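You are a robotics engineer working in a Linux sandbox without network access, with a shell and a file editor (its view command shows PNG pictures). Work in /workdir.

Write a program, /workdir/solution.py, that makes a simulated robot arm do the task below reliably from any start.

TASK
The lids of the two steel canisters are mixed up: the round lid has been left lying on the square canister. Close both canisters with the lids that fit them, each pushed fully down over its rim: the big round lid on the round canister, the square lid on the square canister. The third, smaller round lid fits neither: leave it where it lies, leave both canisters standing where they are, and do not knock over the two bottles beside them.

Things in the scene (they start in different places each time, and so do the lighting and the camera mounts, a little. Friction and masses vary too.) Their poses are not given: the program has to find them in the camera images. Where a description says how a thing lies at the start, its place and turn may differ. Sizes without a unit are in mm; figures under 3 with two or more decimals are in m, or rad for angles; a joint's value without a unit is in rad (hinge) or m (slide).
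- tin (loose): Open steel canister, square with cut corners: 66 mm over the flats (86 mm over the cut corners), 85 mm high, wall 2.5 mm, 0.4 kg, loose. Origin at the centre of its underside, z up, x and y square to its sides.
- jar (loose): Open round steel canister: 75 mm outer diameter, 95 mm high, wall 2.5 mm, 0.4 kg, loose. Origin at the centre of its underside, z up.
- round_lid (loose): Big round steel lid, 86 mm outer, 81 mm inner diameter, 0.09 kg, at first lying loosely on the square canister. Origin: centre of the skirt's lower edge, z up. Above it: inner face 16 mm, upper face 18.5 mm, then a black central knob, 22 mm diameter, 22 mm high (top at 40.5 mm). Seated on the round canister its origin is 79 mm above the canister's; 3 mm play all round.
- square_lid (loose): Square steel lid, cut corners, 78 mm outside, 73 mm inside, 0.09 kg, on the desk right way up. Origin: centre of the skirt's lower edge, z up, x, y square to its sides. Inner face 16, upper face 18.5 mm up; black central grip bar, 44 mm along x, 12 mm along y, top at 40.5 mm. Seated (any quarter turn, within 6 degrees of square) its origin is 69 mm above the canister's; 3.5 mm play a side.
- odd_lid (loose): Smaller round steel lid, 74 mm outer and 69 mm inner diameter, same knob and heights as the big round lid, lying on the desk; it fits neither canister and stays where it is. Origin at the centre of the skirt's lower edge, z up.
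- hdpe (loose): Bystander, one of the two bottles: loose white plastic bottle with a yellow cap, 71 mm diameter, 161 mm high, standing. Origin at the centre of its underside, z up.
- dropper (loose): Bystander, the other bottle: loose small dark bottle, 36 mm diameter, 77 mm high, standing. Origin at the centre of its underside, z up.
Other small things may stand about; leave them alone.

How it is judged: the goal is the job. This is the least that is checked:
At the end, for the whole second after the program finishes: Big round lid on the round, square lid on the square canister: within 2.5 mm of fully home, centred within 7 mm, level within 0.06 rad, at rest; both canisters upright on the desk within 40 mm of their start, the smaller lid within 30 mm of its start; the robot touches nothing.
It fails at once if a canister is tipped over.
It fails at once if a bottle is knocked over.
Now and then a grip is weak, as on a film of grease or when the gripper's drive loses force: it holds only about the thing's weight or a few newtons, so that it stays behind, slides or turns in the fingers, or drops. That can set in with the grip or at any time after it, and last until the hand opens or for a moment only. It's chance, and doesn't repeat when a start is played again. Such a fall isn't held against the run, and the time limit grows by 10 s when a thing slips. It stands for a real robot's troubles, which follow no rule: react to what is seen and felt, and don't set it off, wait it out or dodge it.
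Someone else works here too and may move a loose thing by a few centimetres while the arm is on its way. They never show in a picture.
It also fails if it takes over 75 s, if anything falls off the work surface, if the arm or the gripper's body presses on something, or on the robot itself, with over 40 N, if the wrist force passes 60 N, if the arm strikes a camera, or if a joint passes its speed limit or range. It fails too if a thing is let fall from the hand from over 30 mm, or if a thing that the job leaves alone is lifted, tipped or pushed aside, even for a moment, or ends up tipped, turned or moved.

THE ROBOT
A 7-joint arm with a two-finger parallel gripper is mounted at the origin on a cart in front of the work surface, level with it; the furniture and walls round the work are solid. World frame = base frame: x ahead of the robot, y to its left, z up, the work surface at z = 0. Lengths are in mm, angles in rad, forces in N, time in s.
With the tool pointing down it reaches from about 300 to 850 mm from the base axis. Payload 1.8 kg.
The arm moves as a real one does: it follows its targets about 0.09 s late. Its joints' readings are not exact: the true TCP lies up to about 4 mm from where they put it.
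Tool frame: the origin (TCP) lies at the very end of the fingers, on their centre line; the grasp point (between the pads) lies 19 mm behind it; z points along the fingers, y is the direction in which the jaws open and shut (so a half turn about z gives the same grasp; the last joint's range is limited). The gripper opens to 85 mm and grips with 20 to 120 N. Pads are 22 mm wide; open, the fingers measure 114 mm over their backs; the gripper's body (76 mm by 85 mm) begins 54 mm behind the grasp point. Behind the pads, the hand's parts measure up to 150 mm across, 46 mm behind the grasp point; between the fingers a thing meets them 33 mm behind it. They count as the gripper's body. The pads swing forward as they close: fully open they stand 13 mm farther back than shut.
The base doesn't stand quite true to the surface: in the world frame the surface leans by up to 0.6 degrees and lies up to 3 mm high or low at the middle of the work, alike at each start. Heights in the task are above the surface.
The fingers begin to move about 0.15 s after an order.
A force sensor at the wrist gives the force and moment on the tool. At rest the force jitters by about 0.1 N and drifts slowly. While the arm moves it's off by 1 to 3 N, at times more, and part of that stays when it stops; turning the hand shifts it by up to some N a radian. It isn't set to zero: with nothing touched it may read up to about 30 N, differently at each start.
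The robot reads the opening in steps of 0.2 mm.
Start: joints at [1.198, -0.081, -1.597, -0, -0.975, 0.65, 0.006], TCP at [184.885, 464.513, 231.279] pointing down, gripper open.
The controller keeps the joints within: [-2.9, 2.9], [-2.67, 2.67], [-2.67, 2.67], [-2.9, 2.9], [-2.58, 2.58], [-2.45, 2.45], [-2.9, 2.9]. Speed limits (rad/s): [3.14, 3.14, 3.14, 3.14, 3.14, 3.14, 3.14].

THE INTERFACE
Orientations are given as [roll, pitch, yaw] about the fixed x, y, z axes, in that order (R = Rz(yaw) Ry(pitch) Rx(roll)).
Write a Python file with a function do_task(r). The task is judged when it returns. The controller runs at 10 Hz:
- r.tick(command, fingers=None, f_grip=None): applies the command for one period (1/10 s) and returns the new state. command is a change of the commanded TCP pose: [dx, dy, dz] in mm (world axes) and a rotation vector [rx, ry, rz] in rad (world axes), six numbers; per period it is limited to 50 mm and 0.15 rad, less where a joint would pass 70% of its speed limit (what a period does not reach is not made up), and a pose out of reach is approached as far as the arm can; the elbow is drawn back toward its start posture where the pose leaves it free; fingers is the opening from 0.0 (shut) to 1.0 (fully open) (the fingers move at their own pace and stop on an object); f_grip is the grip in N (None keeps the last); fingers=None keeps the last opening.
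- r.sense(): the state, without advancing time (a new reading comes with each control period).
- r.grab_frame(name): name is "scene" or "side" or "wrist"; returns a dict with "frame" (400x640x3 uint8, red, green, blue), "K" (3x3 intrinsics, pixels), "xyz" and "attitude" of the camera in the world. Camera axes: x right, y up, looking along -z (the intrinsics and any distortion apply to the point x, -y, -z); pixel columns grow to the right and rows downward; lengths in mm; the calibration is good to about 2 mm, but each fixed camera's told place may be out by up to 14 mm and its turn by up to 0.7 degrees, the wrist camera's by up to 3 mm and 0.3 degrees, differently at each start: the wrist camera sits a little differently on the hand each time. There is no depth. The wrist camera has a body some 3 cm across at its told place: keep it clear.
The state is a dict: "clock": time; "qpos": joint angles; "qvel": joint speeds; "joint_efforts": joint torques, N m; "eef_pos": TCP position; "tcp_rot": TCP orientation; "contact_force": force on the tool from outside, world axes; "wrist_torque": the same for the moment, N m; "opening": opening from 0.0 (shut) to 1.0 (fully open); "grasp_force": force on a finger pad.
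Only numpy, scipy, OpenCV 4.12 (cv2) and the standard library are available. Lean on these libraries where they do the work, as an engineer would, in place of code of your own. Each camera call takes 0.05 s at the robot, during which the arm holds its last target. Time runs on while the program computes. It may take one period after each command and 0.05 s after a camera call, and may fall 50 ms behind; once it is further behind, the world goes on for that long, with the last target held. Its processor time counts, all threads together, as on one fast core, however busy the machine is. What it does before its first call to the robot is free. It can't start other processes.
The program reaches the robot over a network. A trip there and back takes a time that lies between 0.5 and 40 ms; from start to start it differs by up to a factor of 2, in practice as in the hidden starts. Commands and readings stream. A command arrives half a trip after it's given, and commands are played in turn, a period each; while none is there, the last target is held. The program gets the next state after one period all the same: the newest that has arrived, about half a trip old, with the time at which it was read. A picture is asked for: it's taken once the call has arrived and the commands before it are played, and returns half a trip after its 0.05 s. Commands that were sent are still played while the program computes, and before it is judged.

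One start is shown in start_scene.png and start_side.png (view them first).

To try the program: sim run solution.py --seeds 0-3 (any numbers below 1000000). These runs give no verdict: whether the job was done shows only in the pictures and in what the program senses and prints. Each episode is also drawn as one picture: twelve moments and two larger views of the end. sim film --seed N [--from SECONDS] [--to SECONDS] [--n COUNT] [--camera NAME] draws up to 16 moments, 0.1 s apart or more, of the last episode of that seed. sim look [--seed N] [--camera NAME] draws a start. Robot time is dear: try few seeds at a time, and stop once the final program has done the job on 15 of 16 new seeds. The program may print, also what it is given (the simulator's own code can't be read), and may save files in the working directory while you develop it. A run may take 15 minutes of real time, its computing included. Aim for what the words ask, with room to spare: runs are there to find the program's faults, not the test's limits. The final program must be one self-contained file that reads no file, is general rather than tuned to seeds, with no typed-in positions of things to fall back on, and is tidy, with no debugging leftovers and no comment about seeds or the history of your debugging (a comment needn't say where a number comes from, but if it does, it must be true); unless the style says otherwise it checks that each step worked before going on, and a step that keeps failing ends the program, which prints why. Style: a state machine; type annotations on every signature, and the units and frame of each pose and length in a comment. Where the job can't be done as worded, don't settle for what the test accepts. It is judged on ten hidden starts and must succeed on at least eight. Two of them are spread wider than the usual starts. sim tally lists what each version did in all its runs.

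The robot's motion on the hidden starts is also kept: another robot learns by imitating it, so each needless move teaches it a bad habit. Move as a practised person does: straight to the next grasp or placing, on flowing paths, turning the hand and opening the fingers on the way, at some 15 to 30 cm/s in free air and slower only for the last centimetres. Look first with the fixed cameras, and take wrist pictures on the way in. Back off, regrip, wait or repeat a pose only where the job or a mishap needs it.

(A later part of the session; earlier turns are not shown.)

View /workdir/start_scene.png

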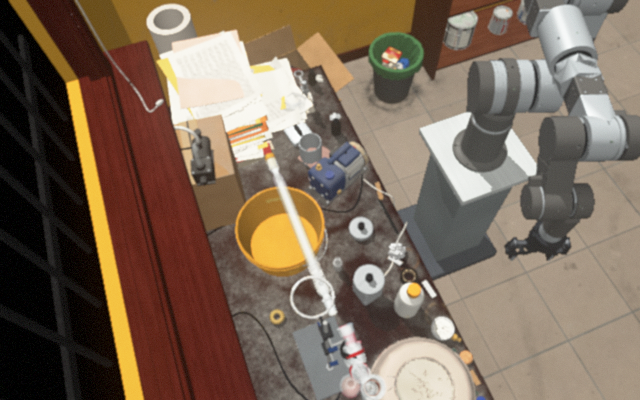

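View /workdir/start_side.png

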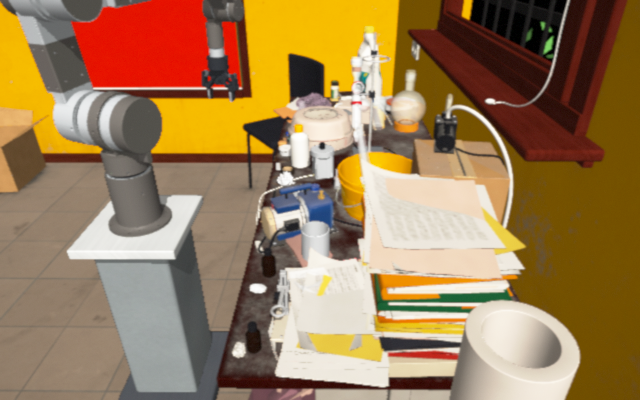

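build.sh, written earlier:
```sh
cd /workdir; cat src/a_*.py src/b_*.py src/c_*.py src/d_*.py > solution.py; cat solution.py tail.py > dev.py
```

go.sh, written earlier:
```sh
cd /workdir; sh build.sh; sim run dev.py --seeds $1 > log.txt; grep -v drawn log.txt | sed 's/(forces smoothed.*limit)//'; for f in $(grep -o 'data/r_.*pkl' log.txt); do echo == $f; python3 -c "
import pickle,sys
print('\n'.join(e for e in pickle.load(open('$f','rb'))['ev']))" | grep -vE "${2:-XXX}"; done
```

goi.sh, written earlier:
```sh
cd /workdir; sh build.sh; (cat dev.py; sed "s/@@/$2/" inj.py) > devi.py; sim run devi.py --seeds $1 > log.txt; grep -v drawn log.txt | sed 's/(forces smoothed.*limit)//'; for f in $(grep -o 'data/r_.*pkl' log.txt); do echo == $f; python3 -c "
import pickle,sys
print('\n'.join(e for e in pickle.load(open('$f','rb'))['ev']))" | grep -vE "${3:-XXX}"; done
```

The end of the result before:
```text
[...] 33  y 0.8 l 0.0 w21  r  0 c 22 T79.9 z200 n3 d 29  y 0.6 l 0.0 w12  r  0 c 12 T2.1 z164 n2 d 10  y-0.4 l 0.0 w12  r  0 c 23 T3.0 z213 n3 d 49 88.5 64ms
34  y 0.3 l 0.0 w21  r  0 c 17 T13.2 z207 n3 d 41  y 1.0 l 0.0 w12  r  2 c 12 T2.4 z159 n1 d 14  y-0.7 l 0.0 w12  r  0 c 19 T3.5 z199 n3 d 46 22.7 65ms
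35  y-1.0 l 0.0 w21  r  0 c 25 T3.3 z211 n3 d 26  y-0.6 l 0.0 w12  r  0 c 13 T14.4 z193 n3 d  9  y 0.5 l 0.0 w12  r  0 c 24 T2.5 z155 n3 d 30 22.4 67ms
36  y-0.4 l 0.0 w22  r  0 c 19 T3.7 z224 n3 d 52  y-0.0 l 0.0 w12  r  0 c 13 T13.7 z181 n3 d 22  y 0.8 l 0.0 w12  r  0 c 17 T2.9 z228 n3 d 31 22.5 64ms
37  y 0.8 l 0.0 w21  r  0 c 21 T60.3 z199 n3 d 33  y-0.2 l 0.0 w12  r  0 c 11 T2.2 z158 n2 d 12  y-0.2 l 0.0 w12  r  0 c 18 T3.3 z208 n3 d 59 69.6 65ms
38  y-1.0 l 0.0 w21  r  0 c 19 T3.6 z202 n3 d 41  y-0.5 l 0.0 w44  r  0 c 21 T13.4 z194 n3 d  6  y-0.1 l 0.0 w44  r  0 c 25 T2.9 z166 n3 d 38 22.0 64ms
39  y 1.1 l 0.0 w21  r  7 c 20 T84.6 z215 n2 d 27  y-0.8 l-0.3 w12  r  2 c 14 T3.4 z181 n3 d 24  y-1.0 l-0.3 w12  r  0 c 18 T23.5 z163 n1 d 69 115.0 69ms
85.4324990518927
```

```bash
cd /workdir && export OPENBLAS_NUM_THREADS=1; cat > e.py <<'E'
from ed import *
sub(C,[("""    path = []
    for hand, turn""","""    hands = np.vstack([hands[:1], hands[:1], hands])    # extra rounds: the arm lags behind the first
    path = []
    for hand, turn"""),("    return np.array(path)","    return np.array(path[2:])")])
sub('t5.py',[("            g=r.goal.copy();cl","            J.arm.state=dict(J.arm.state,qpos=m.joint_path(np.array(J.arm.state['qpos']),r.hands)[-1]);g=r.goal.copy();cl")])
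E
python3 e.py; sh build.sh; python3 t5.py 1 | grep -v '^   ' | awk -F'|' '{print $1 $3 $5}' | cut -c1-140; cat >> inj.py <<'E'
_lt=Job.look_times
def _look(s,t,r):
    if t is TIN and FAULTS.get('blind') and s.holding: return []
    return _lt(s,t,r)
Job.look_times=_look
E
sh go.sh 207 'track round.*True|held'; sh goi.sh 111 "{'blind':1}" 'track round.*True|held'
```

```text
 0  y 0.0 l 0.0 w21  r  7 c 13 T3.0 z219 n3 d 41  y-2.1 l-0.4 w44  r  0 c 12 T3.3 z160 n3 d 61 12.7 116ms
 1  y-1.0 l 0.0 w21  r  0 c 25 T2.7 z205 n3 d 25  y 0.4 l 0.0 w12  r  0 c 20 T1.6 z159 n3 d 31 9.3 113ms
 2  y 0.8 l 0.0 w21  r  0 c 14 T3.0 z202 n3 d 35  y-1.5 l 0.0 w12  r 10 c 10 T3.0 z252 n3 d 33 11.6 115ms
 3  y-0.4 l 0.0 w22  r  0 c 22 T3.2 z212 n3 d 54  y 3.2 l 0.0 w44  r  0 c  2 T5.3 z257 n3 d 90 12.5 116ms
 4  y 0.8 l 0.0 w21  r  0 c 20 T3.3 z207 n3 d 34  y-0.3 l 0.0 w12  r  0 c 16 T2.8 z207 n3 d 57 11.8 116ms
 5  y-1.3 l 0.0 w21  r  0 c 22 T3.0 z199 n2 d 28  y-0.1 l 0.4 w12  r 12 c  6 T3.6 z236 n3 d  8 11.3 115ms
 6  y 0.8 l 0.0 w21  r  0 c 15 T3.7 z212 n2 d 34  y-0.6 l 0.0 w12  r  0 c 25 T2.8 z205 n3 d 44 12.4 103ms
 7  y-0.8 l 0.0 w21  r  0 c 16 T3.1 z212 n3 d 36  y 1.1 l-0.3 w44  r  0 c -0 T4.4 z299 n2 d 59 11.5 103ms
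 8  y-0.8 l 0.0 w21  r  0 c 25 T2.7 z217 n3 d 28  y 0.9 l-0.5 w12  r  0 c  4 T3.3 z235 n2 d 76 10.6 113ms
 9  y-1.1 l 0.0 w21  r  0 c 21 T3.2 z216 n3 d 37  y-0.1 l 0.0 w12  r  0 c 15 T3.2 z237 n2 d 59 10.5 115ms
10  y 0.8 l 0.0 w21  r  0 c 21 T2.9 z198 n3 d 34  y-1.9 l-0.3 w44  r  0 c 10 T3.1 z198 n2 d 67 12.3 118ms
11  y-0.8 l 0.0 w21  r  0 c 21 T2.7 z209 n3 d 31  y 0.0 l 0.0 w44  r  0 c 18 T1.7 z153 n3 d 31 8.8 114ms
12  y 0.8 l 0.0 w21  r  0 c 18 T2.9 z197 n3 d 37  y-0.2 l 0.0 w12  r  0 c 21 T2.6 z213 n3 d 49 11.1 117ms
13  y 0.8 l 0.0 w21  r  0 c 22 T2.9 z205 n3 d 27  y 0.1 l 0.0 w12  r  0 c 25 T2.5 z219 n2 d 64 11.0 100ms
14  y 0.0 l 0.0 w21  r  7 c  7 T2.9 z215 n3 d 30  y-0.4 l 0.0 w12  r  0 c 19 T2.5 z201 n3 d 44 10.7 101ms
15  y-1.1 l 0.0 w21  r  0 c 25 T2.9 z210 n3 d 26  y 0.3 l-0.5 w12  r  0 c 14 T3.1 z211 n3 d 67 10.4 61ms
16  y-0.8 l 0.0 w21  r  0 c 25 T3.1 z211 n3 d 30  y 1.4 l 0.0 w12  r  0 c 18 T2.0 z154 n3 d 36 10.0 66ms
17  y 1.0 l 0.0 w21  r  0 c 17 T2.9 z208 n3 d 26  y-0.7 l 0.0 w12  r  0 c 16 T3.0 z210 n3 d 51 11.1 66ms
18  y 0.8 l 0.0 w21  r  0 c 21 T3.2 z215 n3 d 27  y 2.0 l 0.0 w12  r  0 c 20 T1.8 z158 n2 d 31 11.9 63ms
19  y 0.9 l 0.0 w22  r  6 c 16 T3.4 z210 n3 d 27  y-0.9 l-0.4 w12  r  0 c 16 T1.9 z151 n2 d 53 12.2 65ms
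20  y 0.8 l 0.0 w21  r  0 c 23 T2.9 z203 n3 d 32  y-1.5 l 0.0 w12  r  0 c 18 T2.5 z217 n3 d 34 10.9 63ms
21  y-0.8 l 0.0 w21  r  0 c 25 T2.8 z212 n3 d 41  y 0.2 l 0.0 w12  r  0 c 23 T1.7 z160 n3 d 33 9.3 64ms
22  y-1.0 l 0.0 w21  r  0 c 20 T2.8 z203 n3 d 38  y 1.1 l 0.0 w12  r  0 c 19 T2.9 z198 n3 d 38 9.7 65ms
23  y 0.8 l 0.0 w21  r  0 c 21 T3.3 z207 n2 d 32  y-2.1 l 0.0 w12  r  0 c 13 T2.3 z171 n3 d 31 12.3 67ms
24  y 0.8 l 0.0 w21  r  0 c 21 T3.3 z213 n3 d 38  y-0.6 l 0.0 w12  r  0 c 20 T2.5 z208 n3 d 49 11.8 63ms
25  y-1.0 l 0.0 w21  r  0 c 22 T3.1 z216 n3 d 33  y 0.6 l 0.0 w12  r  0 c 25 T2.0 z158 n3 d 42 9.7 64ms
26  y 1.2 l 0.0 w22  r  0 c 17 T3.4 z221 n2 d 29  y-0.0 l-0.2 w12  r  0 c  9 T2.9 z227 n2 d 69 12.3 67ms
27  y-1.1 l 0.0 w21  r  0 c 20 T2.9 z211 n3 d 39  y-1.6 l 0.5 w12  r  0 c 17 T3.2 z222 n2 d  1 10.9 65ms
28  y-0.8 l 0.0 w21  r  0 c 20 T2.8 z199 n3 d 41  y 1.1 l 0.0 w12  r  0 c 19 T1.6 z158 n3 d 37 9.4 63ms
29  y-0.4 l-0.0 w22  r  0 c 25 T3.4 z211 n3 d 47  y 1.0 l 0.0 w44  r  0 c 21 T3.2 z211 n3 d 30 10.4 67ms
30  y 0.8 l 0.0 w21  r  0 c 20 T2.6 z207 n3 d 28  y-2.1 l-0.5 w12  r  0 c 12 T2.8 z159 n3 d 67 11.9 70ms
31  y-0.8 l 0.0 w21  r  0 c 21 T2.6 z202 n3 d 36  y 0.6 l 0.0 w12  r  0 c 19 T1.6 z159 n3 d 32 8.9 61ms
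32  y 0.8 l 0.0 w21  r  0 c 22 T3.3 z208 n3 d 34  y 0.2 l 0.0 w12  r  0 c 19 T2.5 z204 n2 d 67 11.8 63ms
33  y 0.8 l 0.0 w21  r  0 c 22 T2.9 z200 n3 d 38  y-0.4 l 0.0 w12  r  0 c 23 T2.5 z213 n3 d 44 10.8 68ms
34  y 0.3 l 0.0 w21  r  0 c 17 T3.1 z207 n3 d 31  y-0.7 l 0.0 w12  r  0 c 19 T2.6 z199 n3 d 35 11.5 66ms
35  y-1.0 l 0.0 w21  r  0 c 25 T3.2 z211 n3 d 30  y 0.5 l 0.0 w12  r  0 c 24 T1.9 z155 n3 d 34 9.8 106ms
36  y-0.4 l 0.0 w22  r  0 c 19 T3.5 z224 n3 d 56  y 0.8 l 0.0 w12  r  0 c 17 T2.4 z228 n3 d 34 10.9 59ms
37  y 0.8 l 0.0 w21  r  0 c 21 T2.9 z199 n3 d 28  y-0.2 l 0.0 w12  r  0 c 18 T2.5 z208 n3 d 47 11.2 108ms
38  y-1.0 l 0.0 w21  r  0 c 19 T3.4 z202 n3 d 33  y-0.1 l 0.0 w44  r  0 c 25 T2.1 z166 n3 d 37 10.2 112ms
39  y 1.1 l 0.0 w21  r  7 c 20 T3.2 z215 n2 d 36  y-1.0 l-0.3 w12  r  0 c 18 T1.7 z163 n1 d 65 11.5 103ms
10.972520415704897
seed 207: ran (19.24 s, 0.17 s of it while the program computed)
  peaks : {'wrist_N': 12.67, 'joint_speed': 0.52}; upsets: ['square_lid was moved 16 mm at 6.0 s']
  printed:
    Both canisters are closed.
    /workdir/data/r_231132386.pkl
1 run
== data/r_231132386.pkl
0.00 plan round lid [594.91 352.42 108.53   3.14   0.     1.18] w22 skew 0.0 crowd 0 len 476 T 2.3 top 231 minclear 25
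1.52 plan round lid [604.31 369.48 106.76   3.14   0.     1.18] w22 skew 0.0 crowd 8 len 218 T 1.3 top 207 minclear 18
3.20 REACH -> GRASP tcp [606.  369.6 120.5] err [ 1.5  1.5 10.2] open 45.7
3.60 GRASP -> CARRY tcp [605.  368.5 106.8] err [0.6 0.4 0.9] open 20.0
3.60 plan round canister [ 523.45 -223.89  126.64    3.16    0.     -0.4 ] w20 skew 0.0 crowd 0 len 685 T 3.2 top 211 minclear 20
5.59 plan round canister [ 536.61 -229.25  124.86    3.16   -0.     -0.4 ] w20 skew 0.0 crowd 0 len 231 T 1.3 top 207 minclear 22
7.28 CARRY -> SEAT tcp [ 538.4 -231.3  136.7] err [ 3.2 -1.4  9.5] open 20.0
8.28 SEAT -> RELEASE tcp [ 535.3 -230.   102.8] err [ 0.2 -0.   3.5] open 20.0
8.57   tin turn [604.4 368.1   0. ] rpy[ 0.   0.  61.1]
8.57 RELEASE -> REACH tcp [ 534.3 -229.5  100. ] err [-0.9  0.5 -3.5] open 33.4
8.57 plan square lid [ 664.18 -171.68   30.28    3.14   -0.66   -0.52] w12 skew 0.3 crowd 9 len 238 T 1.8 top 148 minclear 12
8.88   f12 home round lid True [ 535.5 -229.    77.7] rpy[  0.2  -0.3 -90.2] rel [ 0.5 -0.4  1.1] q0.82 seen0.65
9.07   f13 track square lid True [ 683.2 -166.2   -1.5] rpy[ -0.2   0.  134.1] q0.97 seen0.83 sd [0.2 0.3 0.7] tcp [ 535. -230.  107.]
9.07 plan square lid [ 687.48 -168.57   29.77    3.14   -0.78   -0.5 ] w12 skew 0.3 crowd 62 len 247 T 1.8 top 150 minclear 3
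9.46   f14 track square lid True [ 683.3 -166.4   -1.5] rpy[ -0.3   0.1 134.1] q0.98 seen0.96 sd [0.2 0.2 0.6] tcp [ 540. -230.  131.]
10.15   f15 track square lid True [ 684.1 -166.5    0.7] rpy[ -0.3   0.2 134.1] q0.95 seen0.78 sd [0.3 0.2 0.8] tcp [ 634. -176.  119.]
10.75   f16 track square lid True [ 684.3 -165.3    0.4] rpy[ -0.3   0.2 134.2] q0.99 seen0.42 sd [0.7 0.4 1.3] tcp [ 664. -164.   82.]
11.25 REACH -> GRASP tcp [ 679.9 -161.4   43.4] err [-5.4  4.5  8. ] open 35.9
11.65 GRASP -> CARRY tcp [ 689.3 -166.8   32.4] err [0.7 0.9 0.8] open 10.8
11.65 plan square canister [607.87 372.2  123.1    3.14  -0.77   1.07] w11 skew 0.0 crowd 0 len 772 T 3.7 top 280 minclear 7
14.34   f18 track square canister True [604.6 363.2  -1.2] rpy[-0.1 -0.  60.3] q0.91 seen0.56 sd [0.6 1.3 2.2] tcp [603. 249. 271.]
15.63 CARRY -> SEAT tcp [608.1 367.2 130.3] err [0.1 0.1 5.6] open 10.8
16.73 SEAT -> RELEASE tcp [608.9 367.6  97.4] err [0.9 0.5 3.8] open 10.8
17.03 RELEASE -> WITHDRAW tcp [608.4 366.7  94.7] err [ 0.4 -0.5 -3.4] open 24.2
17.83   f19 home square lid True [606.2 363.2  65.9] rpy[   0.4   -0.  -119.9] rel [ 1.6 -0.1 -1.9] q0.92 seen0.66
17.83 WITHDRAW -> DONE tcp [585.1 324.1 150.9] err [ 3.2  2.5 -0.8] open 24.8
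seed 111: ran (20.43 s, 0.21 s of it while the program computed)
  peaks : {'wrist_N': 13.85, 'joint_speed': 0.36}
  printed:
    11.4 s: the square canister was not seen on the way in.
    Both canisters are closed.
    /workdir/data/r_231236437.pkl
1 run
== data/r_231236437.pkl
0.00 plan round lid [560.74 357.58 108.52   3.14   0.     0.  ] w21 skew 0.0 crowd 0 len 444 T 2.2 top 235 minclear 20
2.92 REACH -> GRASP tcp [567.9 352.6 115.1] err [0.6 0.9 6.4] open 45.3
3.33 GRASP -> CARRY tcp [567.9 352.3 107.2] err [0.6 0.6 1. ] open 20.0
3.33 plan round canister [ 468.27 -228.71  126.88    3.15    0.02   -1.04] w20 skew 0.0 crowd 0 len 681 T 3.2 top 211 minclear 16
6.84 CARRY -> SEAT tcp [ 462.5 -234.9  137.5] err [ 1.8 -0.7  8.3] open 20.0
7.84 SEAT -> RELEASE tcp [ 461.  -234.3  102.8] err [ 0.3 -0.1  3.3] open 20.0
8.14   tin turn [567.2 351.7   0. ] rpy[ 0.   0.  30.8]
8.14 RELEASE -> REACH tcp [ 459.7 -233.8  100.5] err [-1.1  0.4 -3. ] open 33.8
8.14 plan square lid [ 680.97 -137.44   29.17    3.14    0.54   -2.8 ] w44 skew 0.0 crowd 5 len 331 T 2.4 top 161 minclear 15
8.72   f11 home round lid True [ 459.4 -234.2   77.6] rpy[  0.2  -0.5 -59.4] rel [ 0.2 -0.5  1.4] q0.83 seen0.78
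8.90   f12 track square lid True [ 673.1 -138.4   -1.6] rpy[ -0.2   0.2 108.7] q0.96 seen1.00 sd [0.5 0.5 0.9] tcp [ 483. -226.  159.]
9.68   f13 track square lid True [ 674.3 -138.7   -2.1] rpy[ -0.4   0.4 108.6] q0.94 seen0.72 sd [0.6 0.6 1. ] tcp [ 569. -185.  139.]
10.46   f14 track square lid True [ 675.5 -139.2   -1.5] rpy[ -0.3   0.4 108.6] q0.93 seen1.00 sd [0.4 0.3 0.4] tcp [ 651. -152.   75.]
10.94 REACH -> GRASP tcp [ 671.7 -139.7   36.3] err [-4.7 -0.8  4.3] open 68.0
11.34 GRASP -> CARRY tcp [ 679.3 -138.3   28. ] err [ 0.4 -0.3  0.4] open 42.3
11.34 plan square canister [565.91 355.18 119.5    3.13   0.49  -1.04] w42 skew 0.0 crowd 10 len 773 T 3.5 top 257 minclear 17
11.34 MISHAP the square canister was not seen on the way in
15.18   f16 track square canister True [568.3 350.9  -1.5] rpy[-0.4 -0.  31.5] q0.94 seen1.00 sd [0.6 0.5 1.2] tcp [501. 278. 290.]
15.18 FIND -> CARRY tcp [500.3 277.9 289.9] err [ 0.3 -2.1 -0.1] open 42.3
15.18 plan square canister [567.55 353.63 119.68   3.13   0.48  -1.02] w42 skew 0.0 crowd 11 len 210 T 1.6 top 290 minclear 21
16.85 CARRY -> SEAT tcp [567.4 354.3 131.1] err [-0.1  0.7  6.5] open 42.3
17.95 SEAT -> RELEASE tcp [567.7 354.   94.5] err [0.2 0.4 3.8] open 42.3
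18.25 RELEASE -> WITHDRAW tcp [566.9 353.6  91.7] err [-0.6 -0.1 -3.5] open 56.1
19.05   f17 home square lid True [569.8 350.7  64.1] rpy[   0.9    0.6 -148. ] rel [ 1.6 -0.3 -3.5] q0.86 seen0.98
19.05 WITHDRAW -> DONE tcp [586.4 325.5 159.6] err [ 0.3  1.2 -2.1] open 56.3
```

```bash
cd /workdir && python3 - <<'E'
from ed import *
sub(A,[("""# They are only steered round; every thing that is handled is found in the pictures.
""","""# The lids, canisters and bottles are not among them: those are found in the pictures.
"""),("DESK = block(690, 0, 0, 0, half_x=320, half_y=800)\n","DESK = block(690, 0, 0, 0, half_x=320, half_y=800)          # its top (mm, world)\n")])
sub(C,[("UP = np.array([0.0, 0.0, 1.0])\n","UP = np.array([0.0, 0.0, 1.0])  # world\n")])
sub(D,[("""        joints = np.asarray(self.arm.state["qpos"])
        return Route(joints, start,""","""        return Route(self.arm.joints, start,"""),('Route(np.asarray(self.arm.state["qpos"]), self.arm','Route(self.arm.joints, self.arm')])
sub(C,[("""    @property
    def tcp(""",'''    @property
    def joints(self) -> Array:
        """Measured joint angles (rad)."""
        return np.asarray(self.state["qpos"], float)

    @property
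    def tcp(''')])
E
sh build.sh; awk 'length>110{print FNR": "length}' solution.py; sed -n '/^def block/,/^def distance_to/p;/^PERIOD/,/^def hand_spheres/p;/    def travel/,/    def goal/p;/    def choose/,/    def lookouts/p' solution.py; grep -niE 'seed|debug|todo:|fixme|print\(' solution.py; python3 - <<'E'
import ast,re
s=open('/workdir/solution.py').read(); t=ast.parse(s); names=set()
for n in ast.walk(t):
    if isinstance(n,(ast.FunctionDef,ast.ClassDef)): names.add(n.name)
    if isinstance(n,ast.Name) and isinstance(n.ctx,ast.Store): names.add(n.id)
    if isinstance(n,ast.Attribute) and isinstance(n.ctx,ast.Store): names.add(n.attr)
    if isinstance(n,ast.alias): names.add(n.asname or n.name)
    if isinstance(n,ast.FunctionDef) and (n.returns is None or any(a.annotation is None and a.arg!='self' for a in n.args.args)): print('annot',n.name)
print([n for n in names if len(re.findall(r'\b'+n+r'\b',s))<2])
E
```

```text
def block(x: float, y: float, low: float, high: float, radius: float = 0.0, half_x: float = 0.0,
          half_y: float = 0.0, yaw: float = 0.0, coat: float = 0.0) -> Array:
    """An upright prism (mm, world): a rectangle grown by `radius`, and the whole grown by `coat`."""
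    return np.array([x, y, low, high, radius, half_x, half_y, yaw, coat])


# Keep-out volumes of the bench's fixed equipment, triangulated from wrist pictures (mm, world).
# The lids, canisters and bottles are not among them: those are found in the pictures.
GLASS_TUBE = block(688, 120, 162, 162, half_y=254, coat=15)
FIXTURES = np.array([
    GLASS_TUBE,
    block(738, 84, 0, 100, radius=130),                                     # bucket
    block(738, 84, 100, 130, radius=136, coat=3),                           # its rim
    block(496, -72, 0, 98, half_x=82, half_y=32, yaw=0.38, coat=16),        # pump
    block(492, -68, 0, 138, half_x=52, yaw=0.38, coat=14),                  # its handle
    block(806, -424, 0, 270, half_x=148, half_y=185),                       # tall paper stack
    block(790, -300, 250, 275, half_x=138, half_y=83),                      # its top sheets
    block(590, -450, 0, 95, half_x=80, half_y=135),                         # low paper stack
    block(900, -180, 0, 290, half_x=110, half_y=160, yaw=-0.1, coat=8),     # cardboard box
    block(546, 632, 0, 108, radius=106, coat=42),                           # cooker
    block(745, 560, 0, 480, radius=30, half_x=45, half_y=165),              # stand and glassware
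    block(611, 212, 0, 72, radius=15),                                      # vial
])
# Corners of the loose sheets that jut out over the desk from the low paper stack (mm, world).
JUTTING_SHEETS = np.array([[532.0, -282.0, 103.0], [660.0, -297.0, 72.0], [660.0, -400.0, 85.0],
                           [505.0, -370.0, 100.0]])

DESK = block(690, 0, 0, 0, half_x=320, half_y=800)          # its top (mm, world)
WORK_AREA = np.array([[370.0, -440.0], [790.0, 500.0]])     # desk within reach: x, y (mm, world)
FAR = 68.0      # distances to obstacles beyond this do not matter (mm)


def distance_to(blocks: Array, points: Array) -> Array:
PERIOD = 0.1            # of the controller (s)
STROKE = 85.0           # full opening of the jaws (mm)
CRUISE_SPEED = 280.0    # mm/s
TURN_SPEED = 1.3        # of the hand (rad/s)
JOINT_SPEED = 1.6       # rad/s
JOINT_SPEED_CAP = 2.1   # near this the controller cuts commands short (rad/s)
WRIST_RANGE = 2.72      # most that the hand's yaw may differ from the arm's bearing (rad)
MARGIN = 22.0           # clearance beyond which more is not sought (mm)
UP = np.array([0.0, 0.0, 1.0])  # world

# The arm, fitted to its joint and TCP readings: each joint's axis, and the link (mm) from it to the
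# next joint or to the TCP, both in that joint's frame.
JOINT_AXES = np.array([[0, 0, 1], [0, 1, 0], [0, -1, 0], [0, 0, 1], [0, -1, 0], [0, 1, 0], [0, 0, 1.0]])
LINKS = np.array([[0, 5, 320], [0, 5, 323], [0, 5, 224], [0, -6, 224], [0, -6, 131], [0, -6, 165],
                  [0, 0, 165.0]])
FLANGE = np.diag([-1.0, -1.0, 1.0])     # the tool's axes in the last joint's frame


def joint_path(joints: Array, hands: Array) -> Array:
    """Joint angles (rad) at each of the Hands, reached one after another from these with least motion."""
    hands = np.vstack([hands[:1], hands[:1], hands])    # extra rounds: the arm lags behind the first
    path = []
    for hand, turn in zip(hands, Rotation.from_euler("xyz", hands[:, 3:]).as_matrix()):
        own = Rotation.from_rotvec(joints[:, None] * JOINT_AXES).as_matrix()
        frames = np.array(list(accumulate(own, np.matmul)))
        axes = np.einsum("nij,nj->ni", frames, JOINT_AXES)
        to_tcp = np.cumsum(np.einsum("nij,nj->ni", frames, LINKS)[::-1], 0)[::-1]
        step = np.r_[hand[:3] - to_tcp[0], cv2.Rodrigues(turn @ (frames[-1] @ FLANGE).T)[0].ravel()]
        jacobian = np.hstack([np.cross(axes, to_tcp), axes]).T
        joints = joints + jacobian.T @ np.linalg.solve(jacobian @ jacobian.T, step)
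        path.append(joints)
    return np.array(path[2:])


def hand_spheres(opening: float, camera: Array) -> Array:
    def travel(self, target: Shape) -> None:
        """Move to a grasp or a placing, correcting the route from wrist pictures on the way."""
        arm = self.arm
        leave = self.exit
        route = self.plan(target, leave)
        looks = self.look_times(target, route)
        check = self.check_time(route)
        time, correction, wanted = 0.0, np.zeros(6), np.zeros(6)
        misses, confirmed, self.found = 0, self.found is target, None
        while time < route.times[-1]:
            if not looks and not confirmed or misses > (1 if looks else 0):
                raise Mishap(target, "was not seen on the way in")
            remainder = wanted - correction
            correction += remainder / max(1.0, np.linalg.norm(remainder / np.repeat([10, 0.04], 3)))
            if route.left_at(time + PERIOD) > 25 or np.allclose(correction, wanted):
                time += PERIOD
            self.exit = FREE
            self.guarded_step(route.at(time) + correction, target)
            if not self.holding and (confirmed or route.left[0] - route.left_at(time) > 3 * leave.length):
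                arm.jaws = self.width + JAW_PLAY
            if self.unchecked:
                if time >= check:
                    self.check_last_lid()
                continue
            if looks and time >= looks[0]:
                looks.pop(0)
                seen, in_view = self.observe(target)
                misses, confirmed = (0, True) if seen else (misses + in_view, confirmed)
            elif self.grip_faltered:
                self.wrist_view()
            else:
                continue
            wanted = self.goal(target, self.option.offset, route.goal[5]) - route.goal
            leeway = 14.0 if self.room(route.goal + wanted) > 0 else 5.0    # for shifting the route (mm)
            if np.linalg.norm(wanted[:3]) > leeway or np.linalg.norm(wanted[3:]) > 0.15:
                motion = arm.references[-1][:3] - arm.references[-2][:3]
                speed = float(np.linalg.norm(motion)) + 1e-6
                route = self.plan(target, Straight(motion / speed, 0.0, max(speed / PERIOD, 60.0)))
                looks = self.look_times(target, route)
                time, correction, wanted = 0.0, np.zeros(6), np.zeros(6)

    def guarded_step(self, reference: Hand, target: Shape) -> None:
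        """One period of a move, watching the grip, the wrist force and the joints' speeds."""
        arm = self.arm
        usual = np.median(arm.forces, axis=0)
        arm.step(reference)
        self.feel_grip()
        push = arm.state["contact_force"] - usual
        if np.linalg.norm(push) > max(BUMP_FORCE, np.linalg.norm(arm.forces[-2] - usual) + 3):
            arm.halt(arm.state["eef_pos"] + 5 * push / np.linalg.norm(push))
            arm.step()
            self.bumped.append(self.option)
            self.exit = Straight(UP if self.holding else backward(arm.command), 30.0, 60.0)
            raise Mishap(target, "was not reached without a bump")
        if np.abs(arm.state["qvel"]).max() > JOINT_SPEED_CAP:
            arm.settle()
            raise Mishap(target, "was approached too fast for a joint")

    def goal(self, target: Shape, offsets: Array, yaw: float) -> Array:
    def choose(self, target: Shape, start: Hand) -> tuple[Option, Hand]:
        """The grasp or placing that best combines room round the hand, little turning and a view."""
        options = GRASPS[target] if target.grip else SEATS[target]
        place = self.bench.things[target].pose[:3, 3]
        hands = self.goal(target, np.array([option.offset for option in options]), bearing(place))
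        cost = np.array([option.cost - 15 * (option is self.option) + 80 * self.bumped.count(option)
                         for option in options])
        widths = np.array([option.width or self.width for option in options]).round()
        for width in np.unique(widths):
            cost[widths == width] += self.crowding(target, hands[widths == width], width)
        cost += 7 * (hands[:, 5] - start[5]) ** 2 + 3 * (hands[:, 5] - bearing(hands)) ** 2
        # The camera sits on the hand's x side: ahead of the fingers it sees the target longest.
        way = place[:2] - start[:2]
        leading = np.c_[np.cos(hands[:, 5]), np.sin(hands[:, 5])] @ way / max(np.linalg.norm(way), 120.0)
        if target.grip:
            by_lean = {option.lean: option for option in options if not option.skew}
            later = {lean: self.placing_crowding(option) for lean, option in by_lean.items()}
            cost += 10 * np.maximum(-leading, 0) + [0.7 * later[option.lean] for option in options]
        else:
            back_and_up = np.array([[60, 60], [120, 80], [190, 100]])   # mm, from the goal toward the start
            ways_in = np.c_[back_and_up[:, :1] * -way / (np.linalg.norm(way) + 1.0), back_and_up[:, 1]]
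            shown = self.sight(target, hands[:, None] + np.pad(ways_in, ((0, 0), (0, 3)))).max(1)
            cost += 30 * np.maximum(-leading, 0) - 22 * leading + np.interp(shown, (0.1, 0.5), (70, 0))
        return options[cost.argmin()], hands[cost.argmin()]

    def plan(self, target: Shape, leave: Straight) -> Route:
        """Choose how to grasp or place, and the route there from the newest target."""
        start = self.arm.reference
        self.option, goal = self.choose(target, start)
        self.width = self.option.width or self.width
        arrive = Straight(backward(goal), 26.0, 45.0) if target.grip else Straight(UP, 18.0, 40.0)
        return Route(self.arm.joints, start, leave, goal, arrive, self.room, partial(self.sight, target))

    def move_to(self, goal: Hand) -> None:
        """Move to a pose in free air and stop there."""
        leave, self.exit = self.exit, FREE
        route = Route(self.arm.joints, self.arm.reference, leave, goal, FREE, self.room)
        for time in np.arange(PERIOD, route.times[-1] + 3 * PERIOD, PERIOD):
            self.guarded_step(route.at(time), self.missing)

    def lookouts(self, shape: Shape) -> list[Hand]:
1165:                print(f"{self.arm.state['clock']:.1f} s: {mishap}.")
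1557:        print("Both canisters are closed.")
1559:        print(f"Giving up: {reason}.")
['annotations', 'do_task']
```

```bash
cd /workdir && md5sum solution.py; sim run solution.py --seeds 300-307 | sed 's/(forces smoothed.*limit)//'
```

```text
2d622f46b13fdcfd24d25a86f68f6e3f  solution.py
seed 300: ran (24.21 s, 0.56 s of it while the program computed)
  peaks : {'wrist_N': 11.26, 'joint_speed': 0.26}; upsets: ['square_lid was moved 15 mm at 11.3 s']
  printed:
    15.1 s: the square lid slipped out of the hand.
    Both canisters are closed.
seed 301: stopped at 15.08 s: the arm or the gripper's body pressed on something with over 40 N (arm wrist1 on window_sill_c0) (15.08 s, 0.44 s of it while the program computed)
  peaks : {'wrist_N': 6.59, 'joint_speed': 0.66}; upsets: ['square_lid was moved 23 mm at 4.7 s']
seed 302: ran (20.06 s, 0.2 s of it while the program computed)
  peaks : {'wrist_N': 13.16, 'joint_speed': 0.51}; upsets: ['square_lid was moved 35 mm at 3.3 s']
  printed:
    Both canisters are closed.
seed 303: ran (19.5 s, 0.18 s of it while the program computed)
  peaks : {'wrist_N': 19.95, 'joint_speed': 0.39}
  printed:
    Both canisters are closed.
seed 304: ran (18.59 s, 0.11 s of it while the program computed)
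  peaks : {'wrist_N': 11.04, 'joint_speed': 0.21}
  printed:
    Both canisters are closed.
seed 305: ran (22.89 s, 0.33 s of it while the program computed)
  peaks : {'wrist_N': 19.43, 'joint_speed': 0.26}; upsets: ['square_lid was moved 32 mm at 2.1 s']
  printed:
    6.0 s: the round lid slipped out of the hand.
    Both canisters are closed.
seed 306: ran (11.05 s, 0.6 s of it while the program computed)
  peaks : {'wrist_N': 6.0, 'joint_speed': 0.46}
  printed:
    2.9 s: the round lid was not seen on the way in.
    Giving up: the round lid is nowhere to be seen right way up.
seed 307: ran (18.48 s, 0.18 s of it while the program computed)
  peaks : {'wrist_N': 15.15, 'joint_speed': 0.23}
  printed:
    Both canisters are closed.
seed 300 drawn, picture: /workdir/pics/film_104_300.png
seed 301 drawn, picture: /workdir/pics/film_104_301.png
seed 302 drawn, picture: /workdir/pics/film_104_302.png
seed 303 drawn, picture: /workdir/pics/film_104_303.png
seed 304 drawn, picture: /workdir/pics/film_104_304.png
seed 305 drawn, picture: /workdir/pics/film_104_305.png
seed 306 drawn, picture: /workdir/pics/film_104_306.png
seed 307 drawn, picture: /workdir/pics/film_104_307.png
8 run
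```

```bash
cd /workdir && sh go.sh 301,306 'held'; sim film --seed 301 --from 9 --to 15.1 --n 8 --camera side
```

```text
seed 301: stopped at 14.79 s: the arm or the gripper's body pressed on something with over 40 N (arm wrist1 on window_sill_c0) (14.79 s, 0.12 s of it while the program computed)
  peaks : {'wrist_N': 11.29, 'joint_speed': 0.66}; upsets: ['square_lid was moved 23 mm at 4.4 s']
  printed:
    /workdir/data/r_231673397.pkl
seed 306: ran (10.87 s, 0.42 s of it while the program computed)
  peaks : {'wrist_N': 6.01, 'joint_speed': 0.46}
  printed:
    2.9 s: the round lid was not seen on the way in.
    Giving up: the round lid is nowhere to be seen right way up.
    /workdir/data/r_231673253.pkl
2 run
== data/r_231673397.pkl
0.00 plan round lid [ 491.49 -238.07  108.52    3.14    0.      0.  ] w21 skew 0.0 crowd 0 len 818 T 3.6 top 235 minclear 25
2.64   f3 track round lid True [ 493.7 -253.4   84.6] rpy[-0.7 -0.5  0.1] q0.85 seen0.62 sd [0.3 1.1 1.5] tcp [402. -40. 209.]
2.64 plan round lid [ 493.74 -253.36  108.13    3.14    0.      0.  ] w21 skew 0.0 crowd 0 len 229 T 1.3 top 204 minclear 25
3.02   f4 track round lid True [ 493.  -253.8   84.1] rpy[-0.5 -0.4  0.1] q0.85 seen1.00 sd [0.2 0.5 0.7] tcp [ 435. -116.  199.]
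3.41   f5 track round lid True [ 492.3 -254.2   83.8] rpy[-0.6 -0.4  0.1] q0.86 seen0.97 sd [0.2 0.3 0.6] tcp [ 466. -189.  186.]
3.79   f6 track round lid True [ 491.9 -254.4   83.6] rpy[-0.6 -0.4  0.1] q0.94 seen0.89 sd [0.2 0.2 0.5] tcp [ 484. -237.  157.]
4.38 REACH -> GRASP tcp [ 492.9 -254.5  115. ] err [ 1.  -0.1  5.9] open 45.3
4.78 GRASP -> CARRY tcp [ 492.8 -254.7  107.9] err [ 0.9 -0.3  0.8] open 20.0
4.78 plan round canister [494.8  400.37 126.61   3.15   0.01   0.79] w20 skew 0.0 crowd 0 len 779 T 3.5 top 235 minclear 21
7.15   f8 track round canister True [490.  403.1  -4.1] rpy[-0.1 -0.2  0.3] q0.96 seen0.60 sd [0.4 0.6 1.6] tcp [452. 205. 235.]
7.63   f9 track round canister True [490.5 403.7  -6.8] rpy[-0.2 -0.3  0.3] q0.98 seen1.00 sd [0.4 0.4 0.6] tcp [464. 317. 211.]
8.01   f10 track round canister True [491.1 403.6  -6.7] rpy[-0.1 -0.4  0.3] q0.98 seen0.60 sd [0.4 0.3 1. ] tcp [483. 376. 182.]
8.69 CARRY -> SEAT tcp [492.6 404.3 128.3] err [0.7 0.1 5.9] open 20.0
9.59 SEAT -> RELEASE tcp [492.5 404.5  98.9] err [0.6 0.4 3.7] open 20.0
9.89   tin turn [ 491.9 -254.4    0. ] rpy[0.  0.  5.9]
9.89 RELEASE -> REACH tcp [491.2 403.7  96.1] err [-0.6 -0.4 -3.6] open 33.8
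9.89 plan square lid [734.25 248.85  31.24   3.14   0.78   0.36] w12 skew 0.3 crowd 142 len 560 T 37.6 top 191 minclear -24
10.67   f12 home round lid True [492.3 403.9  74.4] rpy[-0.5  0.3 45.2] rel [1.2 0.3 2.2] q0.98 seen0.89
12.15   f13 track square lid False [738.9 250.6   0. ] rpy[-0.   0.   3.2] q0.00 seen0.00 sd [15.  15.   3.5] tcp [655. 251. 161.]
== data/r_231673253.pkl
0.00 plan round lid [743.67 301.34 111.75   3.14   0.3   -0.4 ] w22 skew 0.0 crowd 13 len 684 T 3.1 top 231 minclear 12
2.50   f3 track round lid False [745.6 300.5  85. ] rpy[-0.   0.  -0.2] q0.00 seen0.00 sd [15.  15.   3.5] tcp [637. 283. 201.]
2.88   f4 track round lid False [745.6 300.5  85. ] rpy[-0.   0.  -0.2] q0.00 seen0.00 sd [15.  15.   3.5] tcp [718. 283. 192.]
2.88 MISHAP the round lid was not seen on the way in
4.47   f5 search round lid False
4.47   f5 track round lid False [745.6 300.5  85. ] rpy[-0.   0.  -0.2] q0.00 seen0.00 sd [15.  15.   3.5] tcp [611. 306. 300.]
5.88   f6 search round lid False
5.88   f6 track round lid False [745.6 300.5  85. ] rpy[-0.   0.  -0.2] q0.00 seen0.00 sd [15.  15.   3.5] tcp [500. 280. 290.]
7.78   f7 search round lid False
7.78   f7 track round lid False [745.6 300.5  85. ] rpy[-0.   0.  -0.2] q0.00 seen0.00 sd [15.  15.   3.5] tcp [500.  40. 289.]
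9.47   f8 search round lid False
9.47   f8 track round lid False [745.6 300.5  85. ] rpy[-0.   0.  -0.2] q0.00 seen0.00 sd [15.  15.   3.5] tcp [ 499. -179.  289.]
picture: /workdir/pics/part_5_301.png
```

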